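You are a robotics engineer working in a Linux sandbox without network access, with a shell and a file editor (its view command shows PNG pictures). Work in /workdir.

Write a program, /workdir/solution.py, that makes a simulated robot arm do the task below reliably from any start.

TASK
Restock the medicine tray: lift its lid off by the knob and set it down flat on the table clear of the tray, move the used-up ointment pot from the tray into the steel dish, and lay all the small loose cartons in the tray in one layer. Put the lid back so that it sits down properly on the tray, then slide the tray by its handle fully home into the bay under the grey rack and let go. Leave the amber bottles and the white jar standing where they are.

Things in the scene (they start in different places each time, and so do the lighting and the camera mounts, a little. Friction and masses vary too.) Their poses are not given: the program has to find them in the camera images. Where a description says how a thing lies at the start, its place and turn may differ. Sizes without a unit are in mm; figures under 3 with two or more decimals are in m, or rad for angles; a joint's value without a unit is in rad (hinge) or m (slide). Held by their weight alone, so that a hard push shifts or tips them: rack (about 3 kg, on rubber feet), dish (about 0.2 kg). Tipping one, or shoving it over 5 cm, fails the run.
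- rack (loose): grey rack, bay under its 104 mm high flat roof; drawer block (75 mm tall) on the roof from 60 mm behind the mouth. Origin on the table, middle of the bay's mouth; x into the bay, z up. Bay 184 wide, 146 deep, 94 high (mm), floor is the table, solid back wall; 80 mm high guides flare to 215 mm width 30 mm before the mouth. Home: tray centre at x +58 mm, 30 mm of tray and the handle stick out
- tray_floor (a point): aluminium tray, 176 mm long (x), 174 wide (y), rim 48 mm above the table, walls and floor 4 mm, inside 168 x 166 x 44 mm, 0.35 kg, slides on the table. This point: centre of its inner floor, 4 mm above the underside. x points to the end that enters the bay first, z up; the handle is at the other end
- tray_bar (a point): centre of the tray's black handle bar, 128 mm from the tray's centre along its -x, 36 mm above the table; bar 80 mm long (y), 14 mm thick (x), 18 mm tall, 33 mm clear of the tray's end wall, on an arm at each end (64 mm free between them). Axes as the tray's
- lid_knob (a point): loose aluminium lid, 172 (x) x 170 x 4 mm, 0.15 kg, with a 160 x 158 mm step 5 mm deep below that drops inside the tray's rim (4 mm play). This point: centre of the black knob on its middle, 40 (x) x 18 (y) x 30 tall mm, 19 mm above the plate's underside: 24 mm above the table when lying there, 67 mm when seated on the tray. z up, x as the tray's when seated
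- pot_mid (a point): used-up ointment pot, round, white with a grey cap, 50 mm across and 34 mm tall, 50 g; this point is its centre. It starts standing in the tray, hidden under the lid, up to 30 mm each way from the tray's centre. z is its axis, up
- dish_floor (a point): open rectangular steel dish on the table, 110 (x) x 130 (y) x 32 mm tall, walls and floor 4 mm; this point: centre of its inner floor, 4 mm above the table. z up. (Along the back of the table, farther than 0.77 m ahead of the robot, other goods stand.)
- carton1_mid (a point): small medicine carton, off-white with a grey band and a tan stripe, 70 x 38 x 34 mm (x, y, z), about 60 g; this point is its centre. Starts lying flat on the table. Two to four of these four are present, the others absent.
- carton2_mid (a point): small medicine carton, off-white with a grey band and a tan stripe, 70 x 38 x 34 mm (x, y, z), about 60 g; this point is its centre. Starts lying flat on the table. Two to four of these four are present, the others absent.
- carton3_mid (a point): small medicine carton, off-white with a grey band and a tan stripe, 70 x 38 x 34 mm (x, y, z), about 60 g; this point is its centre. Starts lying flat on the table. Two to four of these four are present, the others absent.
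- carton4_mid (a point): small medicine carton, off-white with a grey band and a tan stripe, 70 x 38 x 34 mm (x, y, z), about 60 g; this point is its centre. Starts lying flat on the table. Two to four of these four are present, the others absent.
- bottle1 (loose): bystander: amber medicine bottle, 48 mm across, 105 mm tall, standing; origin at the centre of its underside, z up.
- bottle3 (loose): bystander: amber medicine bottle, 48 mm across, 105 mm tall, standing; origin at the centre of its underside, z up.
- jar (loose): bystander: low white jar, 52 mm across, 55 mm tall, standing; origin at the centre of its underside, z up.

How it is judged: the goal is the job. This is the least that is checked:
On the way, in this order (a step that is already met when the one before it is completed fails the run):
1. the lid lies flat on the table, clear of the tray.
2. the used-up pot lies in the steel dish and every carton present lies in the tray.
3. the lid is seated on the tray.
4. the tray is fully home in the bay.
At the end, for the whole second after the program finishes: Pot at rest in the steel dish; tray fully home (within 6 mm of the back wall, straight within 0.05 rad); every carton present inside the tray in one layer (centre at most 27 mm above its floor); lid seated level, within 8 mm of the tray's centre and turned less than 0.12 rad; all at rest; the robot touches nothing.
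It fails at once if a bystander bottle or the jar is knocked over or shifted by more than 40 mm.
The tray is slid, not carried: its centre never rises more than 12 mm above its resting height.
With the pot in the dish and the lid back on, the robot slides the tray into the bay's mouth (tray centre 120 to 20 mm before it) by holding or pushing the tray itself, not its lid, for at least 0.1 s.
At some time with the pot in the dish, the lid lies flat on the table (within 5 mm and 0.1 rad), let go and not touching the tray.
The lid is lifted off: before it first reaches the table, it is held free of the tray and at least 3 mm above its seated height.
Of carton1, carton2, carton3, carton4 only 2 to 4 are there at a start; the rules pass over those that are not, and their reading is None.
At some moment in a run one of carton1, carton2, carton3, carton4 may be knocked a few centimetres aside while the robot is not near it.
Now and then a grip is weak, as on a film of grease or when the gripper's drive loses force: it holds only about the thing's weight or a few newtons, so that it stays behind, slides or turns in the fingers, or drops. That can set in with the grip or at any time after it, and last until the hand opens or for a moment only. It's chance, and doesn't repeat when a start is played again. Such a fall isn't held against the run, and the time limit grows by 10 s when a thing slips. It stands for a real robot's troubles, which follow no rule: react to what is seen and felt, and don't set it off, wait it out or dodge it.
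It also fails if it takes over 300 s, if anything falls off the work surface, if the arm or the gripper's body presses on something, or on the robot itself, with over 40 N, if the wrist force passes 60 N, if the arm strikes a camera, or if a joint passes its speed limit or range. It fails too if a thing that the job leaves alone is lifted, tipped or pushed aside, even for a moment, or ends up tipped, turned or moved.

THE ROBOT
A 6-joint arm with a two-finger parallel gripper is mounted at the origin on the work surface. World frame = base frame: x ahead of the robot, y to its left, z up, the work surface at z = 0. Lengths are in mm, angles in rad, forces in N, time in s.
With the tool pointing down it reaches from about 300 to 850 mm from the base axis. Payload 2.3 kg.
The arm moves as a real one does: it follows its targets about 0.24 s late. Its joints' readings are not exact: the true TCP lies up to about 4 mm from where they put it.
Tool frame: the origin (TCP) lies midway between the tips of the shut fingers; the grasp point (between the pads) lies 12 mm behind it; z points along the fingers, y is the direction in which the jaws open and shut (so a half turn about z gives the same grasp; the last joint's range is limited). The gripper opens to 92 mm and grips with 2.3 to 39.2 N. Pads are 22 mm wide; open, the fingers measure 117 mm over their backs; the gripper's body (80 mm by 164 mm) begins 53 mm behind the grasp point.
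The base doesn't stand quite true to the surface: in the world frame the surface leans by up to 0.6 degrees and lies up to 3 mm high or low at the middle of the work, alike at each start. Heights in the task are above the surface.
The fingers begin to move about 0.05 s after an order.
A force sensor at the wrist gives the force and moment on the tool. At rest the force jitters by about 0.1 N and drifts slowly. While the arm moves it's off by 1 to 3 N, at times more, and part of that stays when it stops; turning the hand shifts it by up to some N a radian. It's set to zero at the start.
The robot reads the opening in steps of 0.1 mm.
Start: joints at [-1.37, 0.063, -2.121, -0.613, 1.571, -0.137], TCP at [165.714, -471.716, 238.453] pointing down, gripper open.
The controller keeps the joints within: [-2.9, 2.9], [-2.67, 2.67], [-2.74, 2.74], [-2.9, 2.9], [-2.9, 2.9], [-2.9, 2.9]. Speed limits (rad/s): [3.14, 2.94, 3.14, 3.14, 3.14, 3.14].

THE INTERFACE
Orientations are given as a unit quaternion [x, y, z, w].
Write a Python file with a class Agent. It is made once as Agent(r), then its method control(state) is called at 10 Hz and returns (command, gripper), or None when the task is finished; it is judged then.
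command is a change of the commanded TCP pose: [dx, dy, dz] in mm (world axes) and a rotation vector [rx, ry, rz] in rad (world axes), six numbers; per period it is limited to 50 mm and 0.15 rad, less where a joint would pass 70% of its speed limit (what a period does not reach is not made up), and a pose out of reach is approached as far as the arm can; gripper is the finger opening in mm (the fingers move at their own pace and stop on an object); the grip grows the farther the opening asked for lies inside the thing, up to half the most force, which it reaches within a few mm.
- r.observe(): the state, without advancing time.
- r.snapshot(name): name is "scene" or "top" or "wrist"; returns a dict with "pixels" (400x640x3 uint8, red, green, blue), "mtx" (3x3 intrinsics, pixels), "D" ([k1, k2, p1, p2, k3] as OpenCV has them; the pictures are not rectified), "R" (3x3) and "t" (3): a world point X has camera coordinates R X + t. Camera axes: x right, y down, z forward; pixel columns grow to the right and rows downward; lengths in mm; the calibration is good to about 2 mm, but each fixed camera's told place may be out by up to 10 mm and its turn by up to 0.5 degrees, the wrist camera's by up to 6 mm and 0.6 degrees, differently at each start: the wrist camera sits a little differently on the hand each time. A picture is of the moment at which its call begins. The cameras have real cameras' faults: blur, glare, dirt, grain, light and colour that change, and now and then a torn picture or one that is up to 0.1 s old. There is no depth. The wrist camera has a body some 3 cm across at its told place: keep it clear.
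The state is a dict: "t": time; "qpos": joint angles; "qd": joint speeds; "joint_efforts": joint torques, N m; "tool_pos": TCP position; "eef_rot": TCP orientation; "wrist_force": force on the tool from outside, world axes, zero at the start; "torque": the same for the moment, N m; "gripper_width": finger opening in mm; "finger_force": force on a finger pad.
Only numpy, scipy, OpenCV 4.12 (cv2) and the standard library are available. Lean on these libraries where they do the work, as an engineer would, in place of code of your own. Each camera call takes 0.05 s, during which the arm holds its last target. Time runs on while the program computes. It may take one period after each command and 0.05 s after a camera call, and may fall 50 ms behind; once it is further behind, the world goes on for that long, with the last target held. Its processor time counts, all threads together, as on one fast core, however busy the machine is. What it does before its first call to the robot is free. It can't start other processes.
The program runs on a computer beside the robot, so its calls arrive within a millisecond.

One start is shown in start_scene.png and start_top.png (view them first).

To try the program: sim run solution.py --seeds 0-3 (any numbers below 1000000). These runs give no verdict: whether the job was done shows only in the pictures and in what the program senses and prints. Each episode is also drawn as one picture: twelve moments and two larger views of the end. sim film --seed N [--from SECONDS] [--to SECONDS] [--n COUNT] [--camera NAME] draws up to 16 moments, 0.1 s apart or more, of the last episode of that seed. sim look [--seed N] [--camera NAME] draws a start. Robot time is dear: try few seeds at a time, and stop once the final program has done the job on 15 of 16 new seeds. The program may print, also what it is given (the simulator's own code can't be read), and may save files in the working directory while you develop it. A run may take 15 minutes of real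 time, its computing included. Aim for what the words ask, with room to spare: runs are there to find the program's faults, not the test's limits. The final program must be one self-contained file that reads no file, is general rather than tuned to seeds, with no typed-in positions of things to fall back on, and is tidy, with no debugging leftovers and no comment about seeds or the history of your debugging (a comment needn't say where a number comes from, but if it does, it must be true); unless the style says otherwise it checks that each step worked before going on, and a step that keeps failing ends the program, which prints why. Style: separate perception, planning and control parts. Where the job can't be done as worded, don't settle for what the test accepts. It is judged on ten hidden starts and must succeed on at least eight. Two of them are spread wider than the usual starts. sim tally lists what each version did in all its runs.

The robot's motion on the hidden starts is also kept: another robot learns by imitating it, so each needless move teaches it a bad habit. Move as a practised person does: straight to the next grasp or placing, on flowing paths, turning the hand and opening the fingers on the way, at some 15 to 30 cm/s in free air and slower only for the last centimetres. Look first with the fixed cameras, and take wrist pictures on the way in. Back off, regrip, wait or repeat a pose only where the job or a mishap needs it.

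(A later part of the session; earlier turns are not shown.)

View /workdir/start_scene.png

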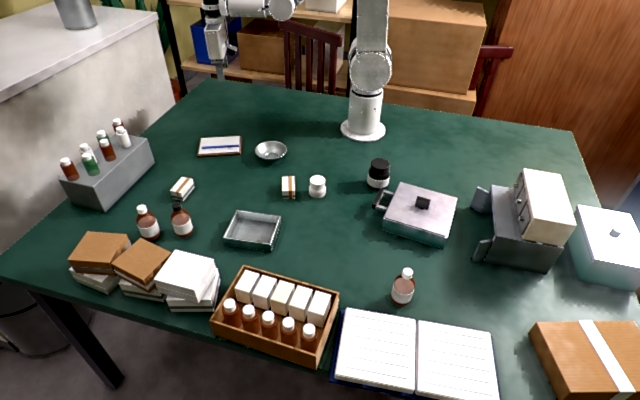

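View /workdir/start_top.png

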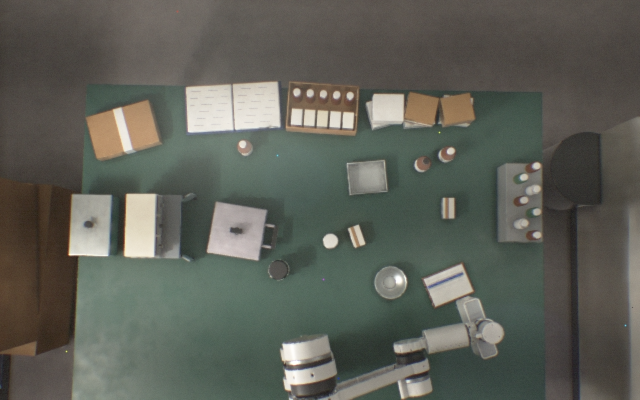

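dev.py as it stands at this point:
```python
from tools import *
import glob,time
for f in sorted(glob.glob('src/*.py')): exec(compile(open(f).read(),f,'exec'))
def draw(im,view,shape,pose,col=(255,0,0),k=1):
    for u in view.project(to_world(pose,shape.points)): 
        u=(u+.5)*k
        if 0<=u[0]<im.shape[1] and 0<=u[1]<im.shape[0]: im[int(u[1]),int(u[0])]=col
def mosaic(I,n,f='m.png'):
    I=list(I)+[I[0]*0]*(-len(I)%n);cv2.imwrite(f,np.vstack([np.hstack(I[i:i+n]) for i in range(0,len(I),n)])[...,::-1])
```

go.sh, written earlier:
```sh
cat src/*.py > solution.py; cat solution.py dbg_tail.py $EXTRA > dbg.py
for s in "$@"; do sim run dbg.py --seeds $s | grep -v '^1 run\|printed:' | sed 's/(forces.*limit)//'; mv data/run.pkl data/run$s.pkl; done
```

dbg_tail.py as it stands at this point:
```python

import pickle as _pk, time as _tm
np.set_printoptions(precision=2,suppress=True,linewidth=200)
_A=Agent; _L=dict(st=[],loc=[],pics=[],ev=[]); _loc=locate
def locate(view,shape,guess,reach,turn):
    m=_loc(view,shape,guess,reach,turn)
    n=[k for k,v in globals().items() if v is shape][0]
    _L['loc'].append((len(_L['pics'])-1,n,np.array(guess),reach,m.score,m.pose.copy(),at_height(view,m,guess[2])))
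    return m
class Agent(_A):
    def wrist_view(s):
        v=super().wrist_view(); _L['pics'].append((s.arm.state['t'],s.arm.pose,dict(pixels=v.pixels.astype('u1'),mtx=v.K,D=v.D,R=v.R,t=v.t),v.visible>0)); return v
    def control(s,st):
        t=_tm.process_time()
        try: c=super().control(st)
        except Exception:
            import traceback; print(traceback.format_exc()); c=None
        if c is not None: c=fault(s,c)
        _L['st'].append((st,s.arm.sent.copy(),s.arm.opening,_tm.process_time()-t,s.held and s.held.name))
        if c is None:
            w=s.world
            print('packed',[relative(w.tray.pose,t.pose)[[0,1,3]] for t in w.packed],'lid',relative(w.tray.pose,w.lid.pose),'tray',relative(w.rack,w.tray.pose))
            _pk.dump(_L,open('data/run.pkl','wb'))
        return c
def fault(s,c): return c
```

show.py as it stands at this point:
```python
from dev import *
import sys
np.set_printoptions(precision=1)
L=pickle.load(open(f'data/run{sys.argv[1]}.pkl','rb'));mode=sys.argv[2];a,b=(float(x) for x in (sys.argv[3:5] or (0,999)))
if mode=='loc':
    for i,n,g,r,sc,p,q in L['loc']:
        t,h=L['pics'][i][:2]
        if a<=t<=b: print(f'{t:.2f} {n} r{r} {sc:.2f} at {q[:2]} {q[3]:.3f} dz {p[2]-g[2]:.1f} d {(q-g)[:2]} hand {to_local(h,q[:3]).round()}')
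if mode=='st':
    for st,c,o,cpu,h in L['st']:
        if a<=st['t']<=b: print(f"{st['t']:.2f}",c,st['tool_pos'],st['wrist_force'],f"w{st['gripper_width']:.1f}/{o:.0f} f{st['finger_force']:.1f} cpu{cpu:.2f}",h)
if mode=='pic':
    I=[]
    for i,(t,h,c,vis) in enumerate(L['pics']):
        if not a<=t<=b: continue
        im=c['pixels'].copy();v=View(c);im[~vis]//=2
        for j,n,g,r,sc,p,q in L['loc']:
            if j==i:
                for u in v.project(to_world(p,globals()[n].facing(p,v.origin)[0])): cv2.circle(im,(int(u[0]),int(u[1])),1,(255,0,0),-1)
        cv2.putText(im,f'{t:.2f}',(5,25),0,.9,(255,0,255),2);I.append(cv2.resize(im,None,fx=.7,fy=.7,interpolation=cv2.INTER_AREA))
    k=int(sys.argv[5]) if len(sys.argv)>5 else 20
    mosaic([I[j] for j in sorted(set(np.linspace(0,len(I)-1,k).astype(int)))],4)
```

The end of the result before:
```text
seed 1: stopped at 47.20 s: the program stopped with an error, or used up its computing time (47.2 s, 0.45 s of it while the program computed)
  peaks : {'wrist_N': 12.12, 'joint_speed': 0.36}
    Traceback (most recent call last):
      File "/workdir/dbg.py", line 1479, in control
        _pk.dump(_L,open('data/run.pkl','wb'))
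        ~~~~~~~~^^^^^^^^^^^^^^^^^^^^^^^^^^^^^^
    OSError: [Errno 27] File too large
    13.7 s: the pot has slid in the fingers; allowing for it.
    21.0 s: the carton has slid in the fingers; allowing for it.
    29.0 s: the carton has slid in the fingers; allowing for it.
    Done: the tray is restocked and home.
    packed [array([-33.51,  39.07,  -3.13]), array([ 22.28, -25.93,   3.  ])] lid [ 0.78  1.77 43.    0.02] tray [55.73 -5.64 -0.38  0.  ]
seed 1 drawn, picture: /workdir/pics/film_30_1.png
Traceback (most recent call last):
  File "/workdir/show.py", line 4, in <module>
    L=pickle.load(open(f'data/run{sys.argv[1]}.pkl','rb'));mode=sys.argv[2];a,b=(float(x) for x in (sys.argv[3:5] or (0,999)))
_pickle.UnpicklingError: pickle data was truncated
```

```bash
cd /workdir; sed -i "s/pixels=v.pixels.astype('u1')/pixels=cv2.imencode('.jpg',v.pixels.astype('u1'),[1,92])[1]/; s/v.visible>0))/cv2.imencode('.png',v.visible.astype('u1'))[1]))/" dbg_tail.py
sed -i "s/        im=c\['pixels'\].copy()/        c['pixels']=cv2.imdecode(c['pixels'],1);vis=cv2.imdecode(vis,0)>0;im=c['pixels'].copy()/" show.py; wc -l src/*; sh go.sh 1; python3 show.py 1 loc; python3 show.py 1 pic 0 99 24; ls -t pics | head -1
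```

View /workdir/m.png

View /workdir/pics/film_30_1.png

```text
   85 src/a_head.py
  435 src/b_perc.py
  309 src/c_plan.py
  123 src/d_ctrl.py
  504 src/e_job.py
 1456 total
seed 1: ran (49.53 s, 0.63 s of it while the program computed)
  peaks : {'wrist_N': 12.43, 'joint_speed': 0.36}
    7.4 s: the lid has slid in the fingers; allowing for it.
    14.8 s: the pot has slid in the fingers; allowing for it.
    22.1 s: the carton has slid in the fingers; allowing for it.
    30.1 s: the carton has slid in the fingers; allowing for it.
    Done: the tray is restocked and home.
    packed [array([-33.4 ,  38.96,  -3.14]), array([ 27.57, -28.83,  -3.14])] lid [-0.01  2.   43.   -0.  ] tray [55.9  -6.08 -0.38 -0.  ]
seed 1 drawn, picture: /workdir/pics/film_31_1.png
4.18 LID r24 0.61 at [572.1 220. ] 1.625 dz 6.7 d [ 3.2 -9.6] hand [  78.  -29. -184.]
4.33 LID r24 0.59 at [571.6 220.7] 1.646 dz 5.4 d [-0.5  0.6] hand [  40.  -24. -164.]
4.48 LID r10 0.66 at [571.9 218.2] 1.640 dz 4.5 d [ 0.3 -2.5] hand [  14.  -16. -146.]
4.63 LID r10 0.73 at [571.9 217.6] 1.629 dz 4.0 d [-0.1 -0.6] hand [   2.   -8. -130.]
4.78 LID r10 0.75 at [571.9 217.1] 1.624 dz 3.6 d [-0.  -0.5] hand [  -1.   -3. -114.]
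4.93 LID r10 0.69 at [572. 217.] 1.623 dz 3.1 d [ 0.2 -0.1] hand [ -1.  -0. -99.]
6.28 LID r12 0.89 at [573.3 218.2] 1.634 dz 2.0 d [0.9 1.2] hand [  1.  -1. -18.]
7.43 LID r12 0.90 at [444.1 236.1] 1.638 dz -1.5 d [ 7.1 -0.4] hand [ -1.  -7. -18.]
9.08 LID r10 0.87 at [363.8 249.5] 1.652 dz 1.9 d [0.3 2.5] hand [ -1.  -0. -19.]
10.23 POT r40 0.40 at [534.3 215. ] -0.000 dz 2.0 d [-38.2  -2. ] hand [ -24.  -55. -120.]
10.23 OPEN_TRAY r12 0.57 at [566.2 215.4] 1.629 dz 4.3 d [-6.2 -1.6] hand [ -26.  -87. -124.]
10.38 POT r40 0.27 at [546.9 216.1] 0.000 dz -3.4 d [-25.6  -0.9] hand [ -15.  -32. -120.]
10.38 OPEN_TRAY r12 0.60 at [564.4 217.6] 1.632 dz -1.4 d [-8.   0.5] hand [ -15.  -49. -124.]
10.53 POT r40 0.34 at [559.4 203.4] -0.001 dz 8.4 d [-13.  -13.6] hand [ -22.  -17. -120.]
10.53 OPEN_TRAY r12 0.55 at [566.1 217.8] 1.634 dz -1.6 d [-6.4  0.8] hand [  -8.  -25. -124.]
10.68 POT r40 0.47 at [553. 204.] 0.000 dz -1.4 d [-19.5 -13. ] hand [ -16.    7. -118.]
10.68 OPEN_TRAY r12 0.58 at [570.3 214.9] 1.634 dz 6.5 d [-2.1 -2.1] hand [  -7.  -11. -122.]
10.83 POT r70 0.46 at [552.8 206. ] -0.000 dz 0.9 d [-19.6 -11. ] hand [ -11.   15. -109.]
10.83 OPEN_TRAY r12 0.69 at [570.2 216.2] 1.636 dz 3.3 d [-2.2 -0.8] hand [  -3.   -3. -113.]
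10.98 POT r70 0.54 at [551.9 205.7] -0.001 dz 6.3 d [-20.6 -11.3] hand [-10.  19. -94.]
10.98 OPEN_TRAY r12 0.68 at [570.3 216.3] 1.637 dz 3.0 d [-2.1 -0.7] hand [ -1.  -0. -98.]
11.13 POT r40 0.34 at [539.1 213.4] 0.000 dz -0.8 d [-12.8   7.8] hand [ -1.  33. -80.]
11.13 OPEN_TRAY r12 0.62 at [570.2 216.3] 1.636 dz 2.9 d [-2.2 -0.7] hand [ -1.   2. -84.]
11.28 POT r40 0.43 at [550.7 214.5] 0.000 dz -2.7 d [-1.2  8.8] hand [ -0.  21. -71.]
11.28 OPEN_TRAY r12 0.67 at [570.2 216.3] 1.636 dz 2.7 d [-2.2 -0.7] hand [  0.   1. -75.]
11.43 POT r40 0.47 at [551.4 206.8] -0.000 dz 0.7 d [-0.5  1.1] hand [ -5.  15. -67.]
11.43 OPEN_TRAY r12 0.57 at [570.5 215.6] 1.636 dz 4.0 d [-2.  -1.4] hand [  2.  -5. -71.]
11.58 POT r40 0.32 at [543.8 212.6] 0.000 dz -2.6 d [-8.   6.9] hand [  5.  14. -66.]
11.58 OPEN_TRAY r12 0.61 at [570.3 215.7] 1.637 dz 3.8 d [-2.1 -1.3] hand [  6. -13. -70.]
11.73 POT r40 0.57 at [552.8 206. ] -0.000 dz 3.4 d [0.9 0.3] hand [ -1.   1. -67.]
11.73 OPEN_TRAY r12 0.73 at [570.6 216.3] 1.637 dz 2.9 d [-1.9 -0.7] hand [  8. -17. -71.]
11.88 POT r10 0.59 at [552.8 206. ] -0.000 dz 3.2 d [ 0. -0.] hand [  0.   0. -67.]
11.88 OPEN_TRAY r12 0.73 at [570.6 216.3] 1.637 dz 2.9 d [-1.8 -0.7] hand [  9. -18. -71.]
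12.03 POT r10 0.60 at [552.8 206. ] -0.000 dz 3.8 d [-0.1 -0. ] hand [  0.   0. -66.]
12.03 OPEN_TRAY r12 0.73 at [570.6 216.4] 1.637 dz 2.8 d [-1.8 -0.6] hand [  9. -18. -70.]
13.23 POT r12 0.31 at [546.2 216.7] 0.000 dz -1.2 d [-7.3 10.6] hand [ 11.   6. -12.]
14.78 POT r12 0.35 at [604.  -34.8] 0.000 dz -3.1 d [2.7 9.3] hand [  9.   4. -12.]
16.43 POT r10 0.62 at [ 623.3 -145. ] -0.000 dz 3.0 d [3.4 1.9] hand [  1.   0. -13.]
17.88 CARTON r24 0.69 at [ 506.6 -288. ] -0.910 dz -1.8 d [-3.8 -0.6] hand [ -28.  -69. -113.]
18.03 CARTON r24 0.61 at [ 506.5 -287.3] -0.929 dz -1.0 d [-0.1  0.6] hand [ -13.  -52. -113.]
18.18 CARTON r10 0.45 at [ 504.5 -287.9] -0.935 dz 2.7 d [-2.  -0.6] hand [  -6.  -38. -113.]
18.33 CARTON r10 0.66 at [ 502.8 -288.6] -0.942 dz 4.0 d [-3.7 -1.3] hand [  -2.  -25. -113.]
18.48 CARTON r10 0.69 at [ 504.7 -287.3] -0.895 dz 3.1 d [-1.8  0.1] hand [  -1.  -12. -113.]
18.63 CARTON r10 0.88 at [ 504.2 -287.6] -0.921 dz 3.5 d [-0.5 -0.3] hand [  -2.   -6. -111.]
18.78 CARTON r10 0.90 at [ 504.2 -287.7] -0.923 dz 2.8 d [-0. -0.] hand [  -2.   -3. -101.]
18.93 CARTON r10 0.92 at [ 504.1 -287.6] -0.922 dz 2.6 d [-0.1  0. ] hand [ -0.  -1. -85.]
20.18 CARTON r12 0.68 at [ 498.  -292.2] -0.941 dz 1.6 d [-6.1 -4.6] hand [ -1.  -8. -12.]
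22.13 CARTON r12 0.58 at [531.7  95.5] -1.419 dz -4.7 d [ -5.2 -10.3] hand [  9.  -7. -12.]
24.18 CARTON r10 0.77 at [535.8 181.8] -1.511 dz -2.5 d [-6.8 -2.6] hand [  8.  -7. -12.]
26.28 CARTON r24 0.60 at [ 416.9 -237.7] -1.693 dz -1.1 d [-5.5 -3. ] hand [  85.  -28. -127.]
26.43 CARTON r24 0.59 at [ 417.6 -238.8] -1.703 dz 3.5 d [ 0.6 -1.2] hand [  51.  -18. -128.]
26.58 CARTON r10 0.79 at [ 418.4 -235.5] -1.687 dz 4.2 d [0.9 3.3] hand [  24.  -10. -125.]
26.73 CARTON r10 0.83 at [ 419.  -231.8] -1.689 dz 2.0 d [1.4 7.1] hand [   4.   -5. -117.]
26.88 CARTON r10 0.71 at [ 418.8 -233.4] -1.685 dz 5.0 d [1.2 5.5] hand [  -2.   -2. -103.]
27.03 CARTON r10 0.88 at [ 418.7 -233.5] -1.684 dz 2.6 d [-0.  -0.1] hand [ -4.  -1. -87.]
28.18 CARTON r12 0.46 at [ 418.3 -238.2] -1.677 dz 1.7 d [-1.2 -4.6] hand [  4.  -1. -12.]
30.13 CARTON r12 0.81 at [551.  129.1] -1.553 dz 1.6 d [-3.1 -9. ] hand [  8.  -3. -12.]
31.68 CARTON r10 0.58 at [600.2 246.4] -1.511 dz 8.0 d [ 7.6 -1.4] hand [  5.   7. -13.]
34.68 LID r24 0.62 at [362.2 250.1] 1.652 dz 3.6 d [-1.6  0.6] hand [ -15.   35. -131.]
34.83 LID r24 0.67 at [362.7 249.9] 1.654 dz 3.4 d [ 0.5 -0.2] hand [  -6.   25. -131.]
34.98 LID r10 0.73 at [363.2 249.8] 1.658 dz 3.3 d [ 0.5 -0.1] hand [  -2.   15. -131.]
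35.13 LID r10 0.83 at [363.8 249.8] 1.654 dz 3.2 d [ 0.6 -0. ] hand [  -1.    7. -130.]
35.28 LID r10 0.87 at [364.  249.8] 1.652 dz 3.0 d [ 0.2 -0. ] hand [  -1.    4. -125.]
35.43 LID r10 0.88 at [364.  249.7] 1.651 dz 2.9 d [-0.  -0.1] hand [  -1.    2. -113.]
35.58 LID r10 0.87 at [364.2 249.5] 1.651 dz 3.1 d [ 0.1 -0.2] hand [ -1.   1. -98.]
36.93 LID r12 0.90 at [365.3 249.8] 1.650 dz 1.9 d [0.7 0.2] hand [ -0.  -1. -18.]
37.98 LID r12 0.83 at [463.  234.8] 1.642 dz 2.0 d [0.8 0.1] hand [ -0.  -1. -18.]
39.43 LID r10 0.65 at [570.9 217.2] 1.623 dz 1.8 d [0.3 0.9] hand [  1.  -0. -20.]
40.18 CLOSED_TRAY r24 0.79 at [571.5 218.7] 1.635 dz 1.8 d [0.8 2.4] hand [  29.    2. -112.]
40.33 CLOSED_TRAY r24 0.71 at [571.3 219.5] 1.630 dz 1.5 d [-0.1  0.7] hand [  62.    0. -114.]
40.48 CLOSED_TRAY r10 0.61 at [571.8 218.4] 1.625 dz 1.7 d [ 0.4 -1. ] hand [  87.   -0. -114.]
40.63 CLOSED_TRAY r10 0.60 at [572.1 216.8] 1.625 dz 1.9 d [ 0.3 -1.6] hand [ 105.   -0. -114.]
40.78 CLOSED_TRAY r10 0.58 at [572.2 217.7] 1.624 dz 1.8 d [0.1 0.9] hand [ 119.   -0. -114.]
40.93 CLOSED_TRAY r10 0.63 at [572.2 216.4] 1.626 dz 1.5 d [-0.  -1.4] hand [ 124.    0. -112.]
41.08 CLOSED_TRAY r10 0.61 at [572.4 217.3] 1.625 dz 2.3 d [0.2 0.9] hand [ 127.    0. -102.]
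42.23 TRAY_END r30 0.69 at [574.1 218.4] 1.642 dz 2.2 d [1.  1.1] hand [129.  -1. -29.]
42.38 TRAY_END r30 0.72 at [575.  218.1] 1.644 dz 1.3 d [1.8 0.4] hand [129.  -2. -29.]
42.53 TRAY_END r30 0.73 at [574.2 223.7] 1.650 dz 1.4 d [1.8 0.5] hand [129.  -2. -29.]
42.68 TRAY_END r30 0.74 at [569.6 228.3] 1.655 dz 0.8 d [-0.8 -4.8] hand [124.   1. -29.]
42.83 TRAY_END r30 0.69 at [569.4 244.8] 1.671 dz 2.3 d [1.1 1.2] hand [129.  -1. -29.]
42.98 TRAY_END r30 0.67 at [567.5 255.6] 1.679 dz 2.3 d [1.1 1.2] hand [129.  -1. -29.]
43.13 TRAY_END r30 0.71 at [566.4 266. ] 1.687 dz 1.5 d [1.8 0.6] hand [129.  -2. -29.]
43.28 TRAY_END r30 0.43 at [565.8 276.3] 1.649 dz 1.3 d [2.7 0. ] hand [128.  -3. -29.]
43.43 TRAY_END r30 0.71 at [563.4 287.8] 1.694 dz 1.5 d [1.8 0.6] hand [129.  -2. -29.]
43.58 TRAY_END r30 0.66 at [561.4 299.3] 1.694 dz 2.4 d [1.  1.2] hand [129.  -1. -29.]
43.73 TRAY_END r30 0.67 at [560.1 310.2] 1.694 dz 2.4 d [1.1 1.2] hand [129.  -1. -29.]
43.88 TRAY_END r30 0.66 at [558.9 321.2] 1.694 dz 2.4 d [1.1 1.2] hand [129.  -1. -29.]
44.03 TRAY_END r30 0.71 at [558.5 331.6] 1.695 dz 1.6 d [1.8 0.7] hand [129.  -2. -29.]
44.18 TRAY_END r30 0.71 at [557.2 342.6] 1.696 dz 1.6 d [1.8 0.7] hand [129.  -2. -29.]
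44.33 TRAY_END r30 0.71 at [556.  353.6] 1.696 dz 1.6 d [1.8 0.7] hand [129.  -2. -29.]
44.48 TRAY_END r30 0.52 at [553.2 360. ] 1.680 dz 1.9 d [ 0.2 -3.8] hand [124.   0. -29.]
44.63 TRAY_END r30 0.71 at [553.6 375.5] 1.696 dz 1.6 d [1.8 0.7] hand [129.  -2. -29.]
44.78 TRAY_END r30 0.71 at [552.4 386.5] 1.696 dz 1.6 d [1.8 0.7] hand [129.  -2. -29.]
44.93 TRAY_END r30 0.71 at [551.2 397.5] 1.696 dz 1.6 d [1.8 0.7] hand [129.  -2. -29.]
45.08 TRAY_END r30 0.60 at [548.9 405.7] 1.695 dz 1.4 d [ 0.6 -2. ] hand [126.  -0. -29.]
45.23 TRAY_END r30 0.70 at [548.8 419.4] 1.695 dz 1.7 d [1.8 0.7] hand [129.  -2. -29.]
45.38 TRAY_END r30 0.70 at [547.6 430.4] 1.696 dz 1.7 d [1.8 0.7] hand [129.  -2. -29.]
45.53 TRAY_END r30 0.68 at [546.4 441.3] 1.696 dz 1.6 d [1.7 0.7] hand [129.  -2. -29.]
45.68 TRAY_END r30 0.44 at [547.  446.9] 1.650 dz 1.7 d [ 3.5 -4.1] hand [124.  -3. -29.]
45.83 TRAY_END r30 0.78 at [540.9 457.4] 1.695 dz 1.2 d [-1.7 -0.1] hand [128.   2. -29.]
48.18 RACK_MOUTH r14 0.56 at [541.6 410.5] 1.678 dz -0.1 d [-6.1  2. ] hand [  73.    6. -121.]
48.18 HANDLE r14 0.75 at [540.5 466.9] 1.687 dz 2.2 d [-1.2  0.1] hand [ 129.    1. -121.]
film_31_1.png
```

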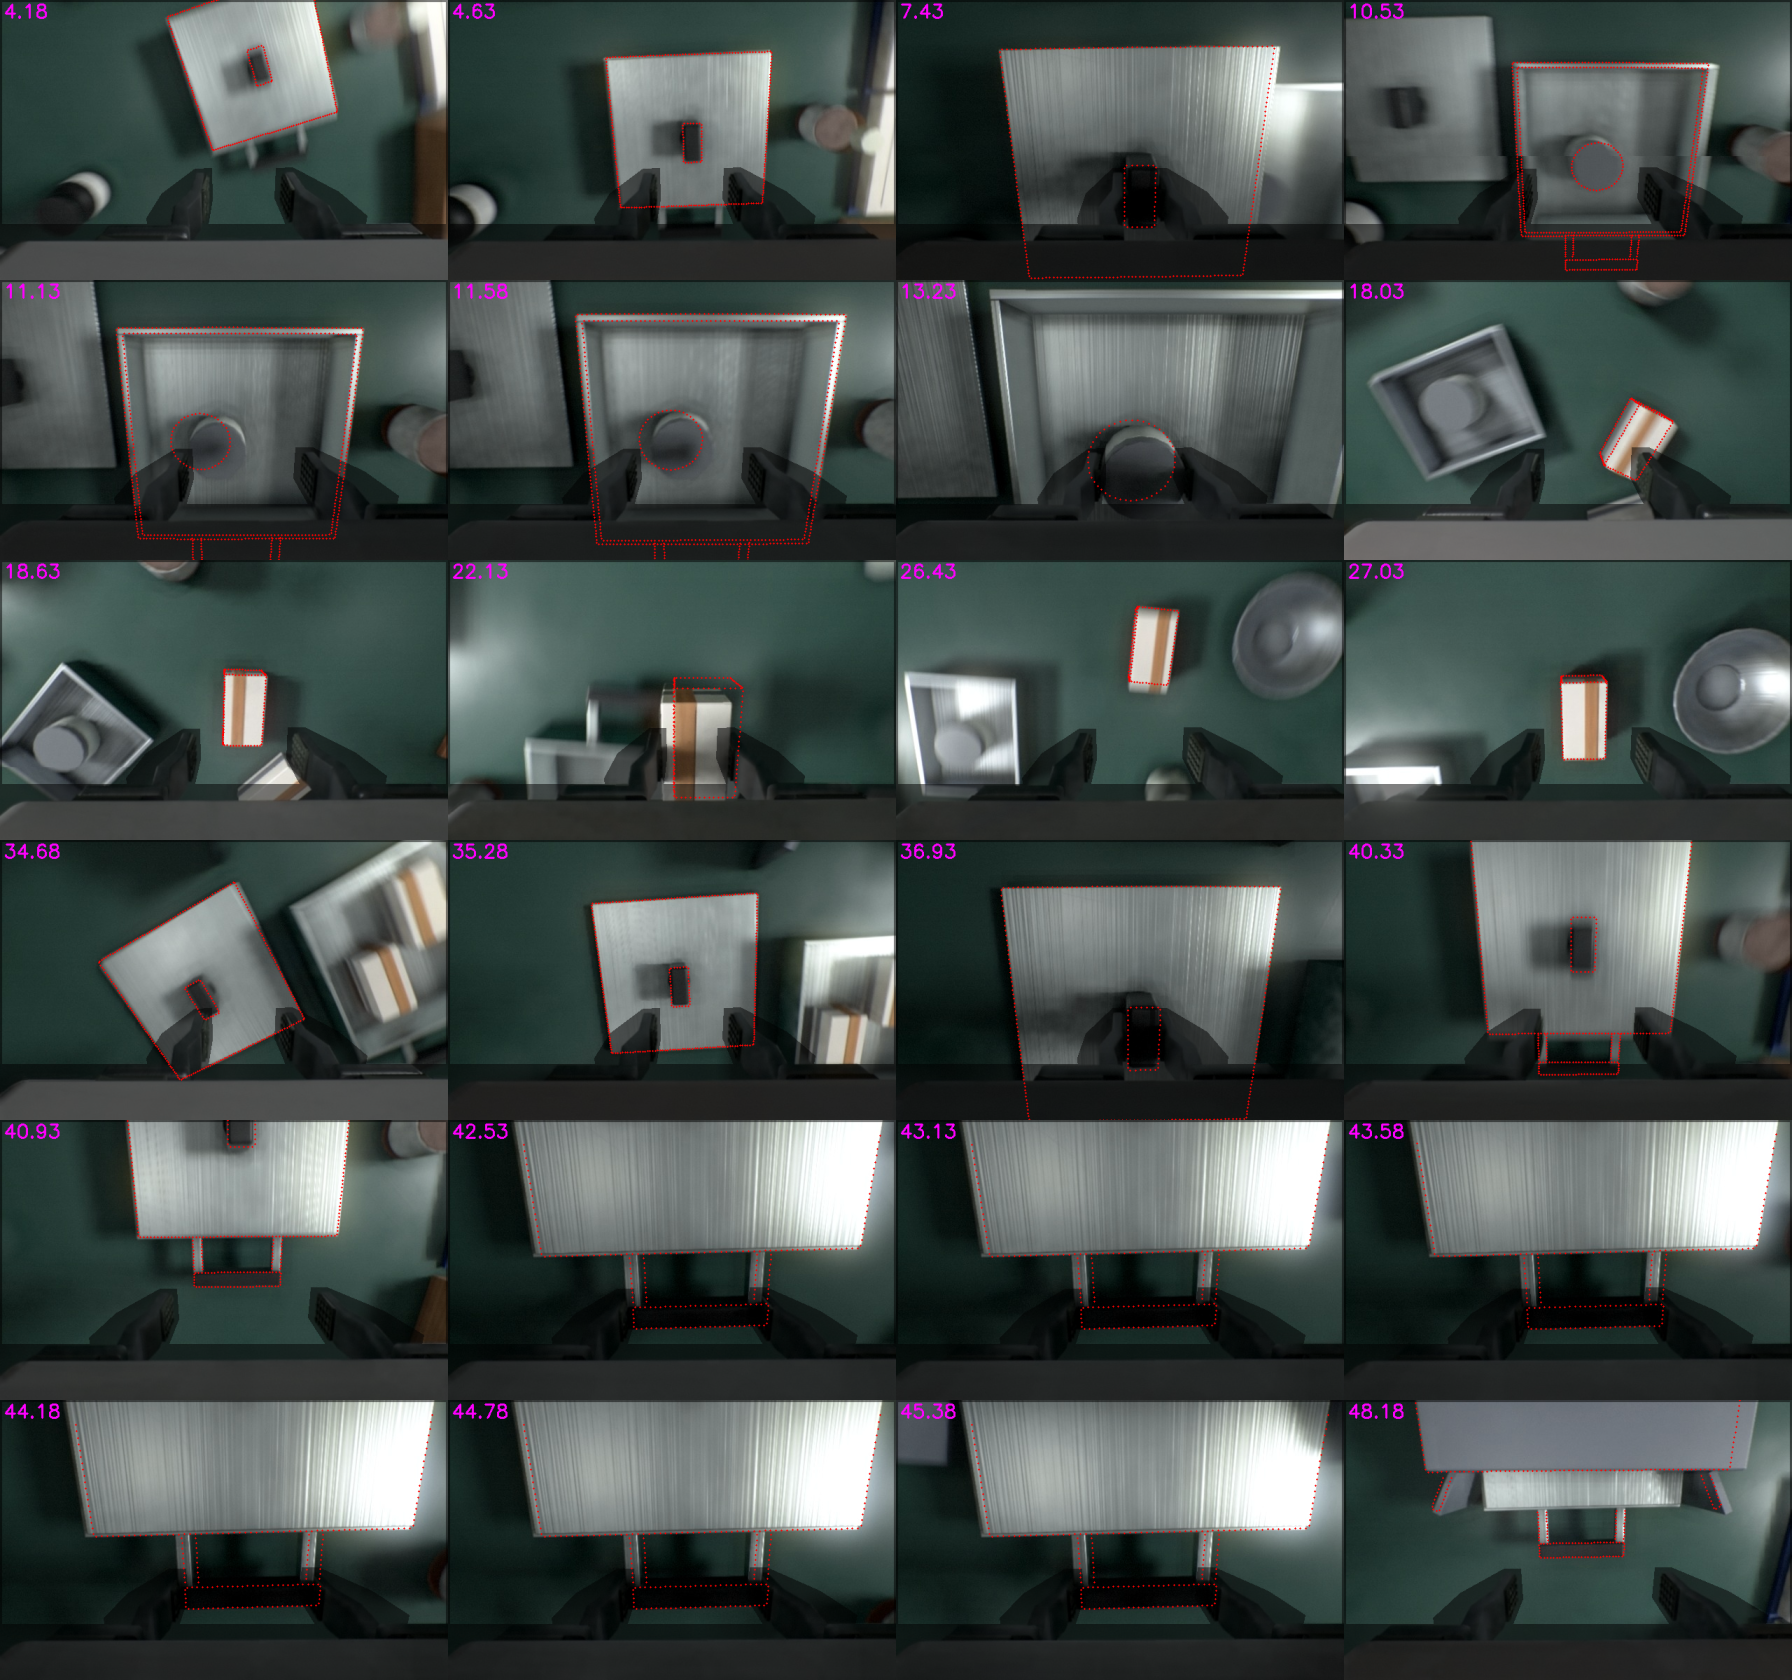

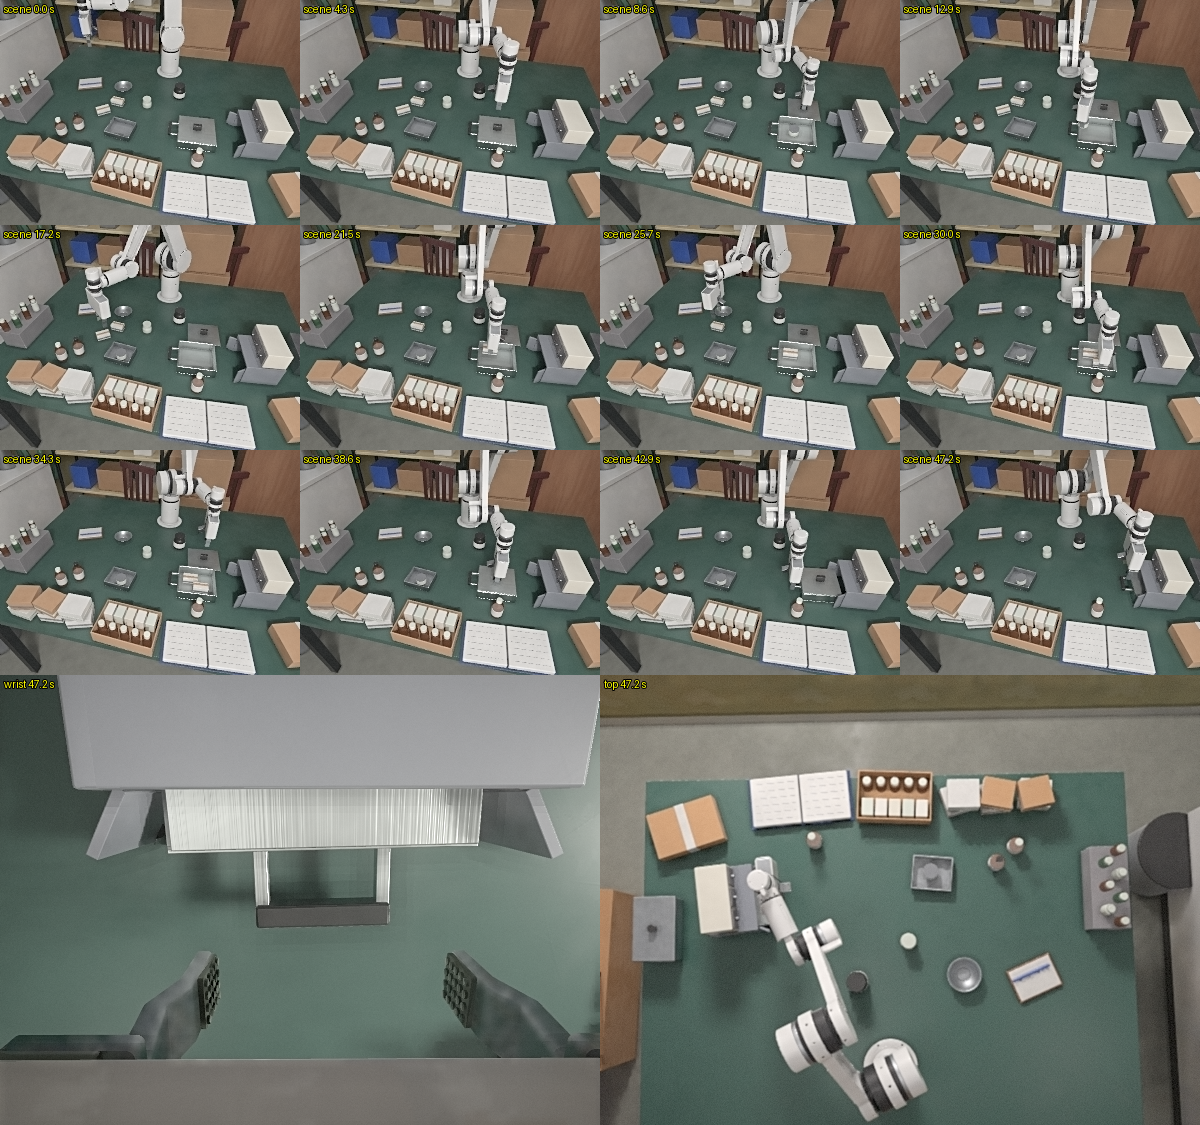

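```bash
cd /workdir; python3 - <<'E'
from dev import *
L=pickle.load(open('data/run1.pkl','rb'));I=[]
for T,xy in((10.83,(553,206)),(12.03,(553,206)),(16.43,(623,-145))):
    t,h,c,_=min(L['pics'],key=lambda p:abs(p[0]-T));im=cv2.imdecode(c['pixels'],1);print(-c['R'].T@c['t'])
    o=ortho(c,im,surface(xy)+38,(xy[0]-50,xy[0]+50),(xy[1]-50,xy[1]+50),.2);o=np.clip(o*1.6,0,255).astype('u1');o[::50,::5]=(255,0,0);o[::5,::50]=(255,0,0);I.append(o)
mosaic(I,3)
E
python3 show.py 1 st 18.7 24.6;python3 show.py 1 st 38.2 39.8; python3 show.py 1 st 44.8 47.6
```

View /workdir/m.png

```text
[549.292 289.034 266.879]
[534.871 276.397 224.052]
[676.073 -96.156 173.836]
18.78 [ 504.2 -287.7   62.7   -0.9] [ 507.8 -287.1  105.4] [-0.7  1.3  0.7] w62.0/62 f0.0 cpu0.03 None
18.93 [ 504.1 -287.6   47.9   -0.9] [ 505.5 -287.1   89. ] [ 0.6 -0.   0.4] w62.0/62 f0.0 cpu0.02 None
19.08 [ 504.1 -287.6   33.9   -0.9] [ 504.5 -287.4   72.9] [ 0.7  0.1 -0.3] w62.0/62 f0.0 cpu0.00 None
19.18 [ 504.1 -287.6   23.3   -0.9] [ 504.5 -287.7   62.5] [-0.4  0.1  0.1] w62.0/62 f0.0 cpu0.00 None
19.28 [ 504.1 -287.6   18.    -0.9] [ 504.6 -287.8   50.5] [ 1.4  0.5 -0.4] w62.0/62 f0.0 cpu0.00 None
19.38 [ 504.1 -287.6   15.3   -0.9] [ 503.7 -287.3   37.2] [ 1.   0.2 -0.1] w62.0/62 f0.0 cpu0.00 None
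19.48 [ 504.1 -287.6   15.3   -0.9] [ 502.6 -286.5   26. ] [ 0.1 -0.1 -0.5] w62.0/62 f0.0 cpu0.00 None
19.58 [ 504.1 -287.6   15.3   -0.9] [ 502.9 -286.8   20. ] [ 0.4  0.2 -0.3] w62.0/62 f0.0 cpu0.00 None
19.68 [ 504.1 -287.6   15.3   -0.9] [ 503.7 -287.5   17.8] [-0.3  0.3  0. ] w62.0/62 f0.0 cpu0.00 None
19.78 [ 504.1 -287.6   15.3   -0.9] [ 504.3 -287.9   17.3] [0.4 0.  0.1] w62.0/24 f0.0 cpu0.00 None
19.88 [ 504.1 -287.6   15.3   -0.9] [ 504.4 -288.    17. ] [ 0.4  0.3 -0.1] w59.2/24 f0.0 cpu0.00 None
19.98 [ 504.1 -287.6   15.3   -0.9] [ 504.4 -288.    16.5] [0.1 0.4 0.1] w47.8/24 f0.0 cpu0.00 None
20.08 [ 504.1 -287.6   15.3   -0.9] [ 504.3 -287.9   16.2] [-0.5  1.   3.1] w37.9/24 f19.6 cpu0.00 None
20.18 [ 504.2 -286.4   16.9   -0.9] [ 504.5 -288.    16.2] [-0.1  0.7  2.4] w37.9/24 f19.6 cpu0.04 carton
20.33 [ 504.8 -278.5   26.5   -0.9] [ 504.5 -288.1   16.2] [-0.1  0.8  3.5] w37.9/24 f19.6 cpu0.00 carton
20.43 [ 506.3 -260.9   44.5   -1. ] [ 504.5 -288.1   16.2] [ 0.5  0.6 -1.5] w37.9/24 f19.6 cpu0.00 carton
20.53 [ 508.3 -235.9   63.6   -1. ] [ 504.  -285.4   18.2] [ 0.7  0.2 -0.7] w37.9/24 f19.6 cpu0.00 carton
20.63 [ 510.5 -209.    75.3   -1. ] [ 504.2 -276.4   26.8] [-0.1 -0.9 -1.4] w37.9/24 f19.6 cpu0.00 carton
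20.73 [ 512.7 -182.1   78.2   -1.1] [ 506.3 -261.1   42.2] [ 0.5 -0.2 -0.7] w37.9/24 f19.6 cpu0.00 carton
20.83 [ 514.9 -155.1   78.2   -1.1] [ 509.4 -240.4   59. ] [ 0.3 -0.8  0.3] w37.9/24 f19.6 cpu0.00 carton
20.93 [ 517.1 -128.2   78.2   -1.1] [ 512.4 -216.2   71.5] [ 0.6 -0.9 -0.4] w37.9/24 f19.6 cpu0.00 carton
21.03 [ 519.3 -101.3   78.2   -1.2] [ 514.6 -190.1   77.1] [ 0.6  0.3 -0.6] w37.9/24 f19.6 cpu0.00 carton
21.13 [521.5 -74.4  78.2  -1.2] [ 515.7 -163.    78. ] [-0.2  1.3 -1.4] w37.9/24 f19.6 cpu0.00 carton
21.23 [523.7 -47.5  78.2  -1.2] [ 517.5 -136.1   78.3] [-1.2 -0.1 -1.7] w37.9/24 f19.6 cpu0.00 carton
21.33 [526.  -20.6  78.2  -1.3] [ 519.6 -109.3   78.5] [ 0.5  0.4 -1. ] w37.9/24 f19.6 cpu0.00 carton
21.43 [528.2   6.3  78.2  -1.3] [521.8 -82.4  78.6] [ 0.9 -0.1 -0.4] w37.9/24 f19.6 cpu0.00 carton
21.53 [530.4  33.2  78.2  -1.3] [524.  -55.6  78.6] [-1.1  0.6 -0. ] w37.9/24 f19.6 cpu0.00 carton
21.63 [532.6  60.1  78.2  -1.4] [526.  -28.7  78.6] [ 0.9 -0.4 -0.9] w37.9/24 f19.6 cpu0.00 carton
21.73 [534.8  87.   78.2  -1.4] [527.9  -1.9  79.1] [ 0.2 -1.3  1.5] w37.9/24 f19.6 cpu0.00 carton
21.83 [537.  114.   78.2  -1.4] [530.2  24.9  79.3] [ 0.4 -0.1  0.3] w37.9/24 f19.6 cpu0.00 carton
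21.93 [539.2 140.7  78.2  -1.5] [532.5  51.7  79.4] [ 0.8  0.4 -1.2] w37.9/24 f19.6 cpu0.00 carton
22.03 [541.1 163.9  76.6  -1.5] [534.7  78.5  79.3] [-0.2  0.3 -1.3] w37.9/24 f19.6 cpu0.00 carton
22.13 [542.  181.5  66.6  -1.5] [537.  105.3  79.3] [ 0.5  0.5 -1.5] w37.9/24 f19.6 cpu0.02 carton
22.28 [542.3 189.7  50.9  -1.5] [540.2 141.3  78.8] [0.3 0.3 0.3] w37.9/24 f19.6 cpu0.00 carton
22.38 [542.3 190.1  33.7  -1.5] [541.5 159.   76. ] [-0.3 -0.1 -0.1] w37.9/24 f19.6 cpu0.00 carton
22.48 [542.3 190.1  27.7  -1.5] [542.4 173.4  68. ] [-0.3 -0.5  0.4] w37.9/24 f19.6 cpu0.00 carton
22.58 [542.3 190.1  26.6  -1.5] [542.6 182.5  54.9] [1.2 1.1 0.4] w37.9/24 f19.6 cpu0.00 carton
22.68 [542.3 190.1  25.6  -1.5] [541.2 186.4  40.6] [ 0.3 -0.7 -0.4] w37.9/24 f19.6 cpu0.00 carton
22.78 [542.3 190.1  24.6  -1.5] [540.7 187.9  31.9] [-0.2  0.1 -0.6] w37.9/24 f19.6 cpu0.00 carton
22.88 [542.3 190.1  23.6  -1.5] [541.7 188.8  29.1] [-0.1  0.4 -0.6] w37.9/24 f19.6 cpu0.00 carton
22.98 [542.3 190.1  22.6  -1.5] [542.7 189.4  28.3] [-0.1  0.  -0.1] w37.9/24 f19.6 cpu0.00 carton
23.08 [542.3 190.1  21.6  -1.5] [542.9 189.7  27. ] [-0.2  0.7 -0.6] w37.9/24 f19.6 cpu0.00 carton
23.18 [542.3 190.1  20.6  -1.5] [542.6 189.8  25.2] [-0.1  0.1 -0.6] w37.9/24 f19.6 cpu0.00 carton
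23.28 [542.3 190.1  19.6  -1.5] [542.5 189.8  23.6] [-0.4  0.3 -0.3] w37.9/24 f19.6 cpu0.00 carton
23.38 [542.3 190.1  18.6  -1.5] [542.4 189.9  22.4] [-0.2 -0.1 -0.3] w37.9/24 f19.6 cpu0.00 carton
23.48 [542.3 190.1  17.6  -1.5] [542.4 189.9  21.3] [-0.2 -0.1 -0.5] w37.9/24 f19.6 cpu0.00 carton
23.58 [542.3 190.1  16.6  -1.5] [542.4 189.9  20.2] [-0.6  0.3 -0.5] w37.9/24 f19.6 cpu0.00 carton
23.68 [542.3 190.1  16.2  -1.5] [542.4 189.9  19.1] [-0.1  0.2 -0.8] w37.9/24 f19.6 cpu0.00 carton
23.78 [542.3 190.1  16.2  -1.5] [542.3 189.9  18.1] [ 0.  -0.  -0.6] w37.9/24 f19.6 cpu0.00 carton
23.88 [542.3 190.1  16.2  -1.5] [542.3 189.9  17.2] [-0.1  0.  -0.7] w37.9/24 f19.6 cpu0.00 carton
23.98 [542.3 190.1  16.2  -1.5] [542.3 190.   16.8] [-0.3  0.3  0.7] w37.9/47 f19.6 cpu0.00 None
24.08 [542.3 190.1  16.2  -1.5] [542.5 190.   16.7] [-0.1 -0.  -0.2] w40.7/47 f0.0 cpu0.00 None
24.18 [542.3 190.1  17.5  -1.5] [542.5 190.   16.7] [-0.3 -0.   0. ] w46.1/47 f0.0 cpu0.07 None
24.38 [542.3 190.1  25.4  -1.5] [542.4 190.   16.6] [-0.3  0.1 -0.2] w46.9/47 f0.0 cpu0.00 None
24.48 [542.2 189.9  43.   -1.5] [542.5 190.   16.7] [-0.   0.1 -0.4] w46.9/47 f0.0 cpu0.00 None
24.58 [541.  185.4  68.1  -1.5] [542.3 189.9  18.7] [-0.2  0.2 -0.8] w46.9/47 f0.0 cpu0.00 None
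38.23 [569.7 216.8  81.8   1.6] [519.3 225.3  84.8] [-0.4  2.9 -2. ] w17.9/4 f19.6 cpu0.00 lid
38.33 [570.6 216.6  73.8   1.6] [538.6 222.1  84.9] [-1.2  2.6 -0.3] w17.9/4 f19.6 cpu0.00 lid
38.43 [570.6 216.6  66.4   1.6] [554.7 219.6  84.9] [-1.2  4.  -0.4] w17.9/4 f19.6 cpu0.00 lid
38.53 [570.6 216.6  62.9   1.6] [564.1 218.1  82.1] [-0.3  3.1 -0.6] w17.9/4 f19.6 cpu0.00 lid
38.63 [570.6 216.6  62.6   1.6] [566.6 217.   74.8] [-0.8  3.2 -1.7] w17.9/4 f19.6 cpu0.00 lid
38.73 [570.6 216.6  62.6   1.6] [567.4 216.5  67.9] [-1.5  3.1 -1.3] w17.9/4 f19.6 cpu0.00 lid
38.83 [570.6 216.6  62.6   1.6] [568.3 216.4  64.1] [-1.4  2.8 -1.5] w17.9/4 f19.6 cpu0.00 lid
38.93 [570.6 216.6  62.6   1.6] [569.5 216.5  63.4] [-1.3  3.2 -1.3] w17.9/4 f19.6 cpu0.00 lid
39.03 [570.6 216.6  62.6   1.6] [570.3 216.6  63.7] [-1.6  3.3 -1.1] w17.9/4 f19.6 cpu0.00 lid
39.13 [570.6 216.6  62.6   1.6] [570.6 216.6  63.7] [-1.5  3.  -1.2] w17.9/4 f19.6 cpu0.00 lid
39.23 [570.6 216.6  62.6   1.6] [570.6 216.5  63.3] [-1.5  3.2 -1.3] w17.9/46 f19.6 cpu0.00 None
39.33 [570.6 216.6  62.6   1.6] [570.7 216.5  63.2] [-1.6  3.4  0.1] w20.8/46 f0.0 cpu0.00 None
39.43 [570.6 216.6  64.4   1.6] [571.  216.6  63.3] [-1.3  3.1  0.3] w32.1/46 f0.0 cpu0.03 None
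39.58 [570.6 216.6  74.4   1.6] [570.9 216.5  63.2] [-1.5  2.9  0.2] w45.1/46 f0.0 cpu0.00 None
39.68 [570.7 215.4  91.8   1.6] [570.9 216.5  63.3] [-1.4  3.1  0.2] w45.9/46 f0.0 cpu0.00 None
39.78 [571.2 207.5 107.3   1.6] [570.  216.2  65.4] [-1.7  3.2 -0.4] w46.0/46 f0.0 cpu0.00 None
44.93 [558.9 299.1  26.3   1.7] [563.1 269.3  27.7] [-1.1  1.   4.8] w80.0/66 f19.6 cpu0.02 tray
45.08 [557.7 310.1  26.3   1.7] [561.9 280.2  27.6] [-2.2  1.3  5.1] w80.0/66 f19.6 cpu0.02 tray
45.23 [556.5 321.   26.2   1.7] [560.7 291.2  27.5] [-1.8  0.8  4.8] w80.0/66 f19.6 cpu0.02 tray
45.38 [555.5 330.7  26.2   1.7] [559.5 302.1  27.5] [-1.3  1.   5.2] w80.0/66 f19.6 cpu0.02 tray
45.53 [555.2 333.6  26.2   1.7] [558.3 313.1  27.4] [-1.3  0.7  5.1] w80.0/66 f19.6 cpu0.01 tray
45.68 [555.1 334.3  26.2   1.7] [557.2 323.4  27.3] [-1.3  0.9  4.8] w80.0/66 f19.6 cpu0.02 tray
45.83 [555.  335.   26.2   1.7] [556.4 330.   27.3] [-1.3  1.   5.4] w80.0/66 f19.6 cpu0.02 tray
45.98 [555.  335.7  26.3   1.7] [556.  332.8  27.2] [-1.5  0.8  5.2] w80.0/66 f19.6 cpu0.00 tray
46.08 [554.9 336.4  26.3   1.7] [555.9 333.7  27.2] [-1.8  1.3  4.9] w80.0/66 f19.6 cpu0.00 tray
46.18 [554.8 337.1  26.3   1.7] [555.8 334.5  27.2] [-1.5  0.8  5.1] w80.0/66 f19.6 cpu0.00 tray
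46.28 [554.7 337.8  26.4   1.7] [555.7 335.2  27.2] [-1.4  1.   5.1] w80.0/66 f19.6 cpu0.00 tray
46.38 [554.7 338.5  26.4   1.7] [555.6 335.9  27.2] [-1.6  1.   5.2] w80.0/66 f19.6 cpu0.00 tray
46.48 [554.6 339.2  26.4   1.7] [555.4 336.7  27.2] [-1.5  1.3  5.5] w80.0/66 f19.6 cpu0.00 tray
46.58 [554.5 339.9  26.5   1.7] [555.3 337.4  27.2] [-1.7  0.9  5. ] w80.0/66 f19.6 cpu0.00 tray
46.68 [554.4 340.5  26.5   1.7] [555.2 338.1  27.2] [-1.5  1.   5.2] w80.0/66 f19.6 cpu0.00 tray
46.78 [554.4 341.2  26.5   1.7] [555.1 338.8  27.2] [-1.1  0.8  4.9] w80.0/66 f19.6 cpu0.00 tray
46.88 [554.2 341.9  26.6   1.7] [555.1 339.1  27.2] [-3.  -3.2  8.3] w80.0/66 f19.6 cpu0.00 tray
46.98 [555.2 338.6  27.1   1.7] [555.2 339.2  27.1] [-3.6 -4.8  9.3] w79.9/92 f19.6 cpu0.00 None
47.08 [555.2 338.6  27.1   1.7] [554.8 340.1  27. ] [-1.2  3.2  0.5] w82.8/92 f0.0 cpu0.00 None
47.18 [555.2 338.6  28.5   1.7] [554.4 340.5  26.6] [-1.4  2.6  0.1] w90.5/92 f0.0 cpu0.00 None
47.28 [555.2 338.6  36.9   1.7] [554.4 340.5  26.6] [-1.7  3.2  0.1] w91.6/92 f0.0 cpu0.00 None
47.38 [555.2 338.6  55.    1.7] [554.6 340.1  27. ] [-1.7  2.6 -0. ] w91.9/92 f0.0 cpu0.00 None
47.48 [555.2 338.6  79.    1.7] [554.5 339.2  29.7] [-1.2  2.6 -0.4] w91.9/92 f0.0 cpu0.00 None
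47.58 [555.2 338.6 101.7   1.7] [554.2 338.6  37.9] [-1.4  1.9 -1.1] w91.9/92 f0.0 cpu0.00 None
```

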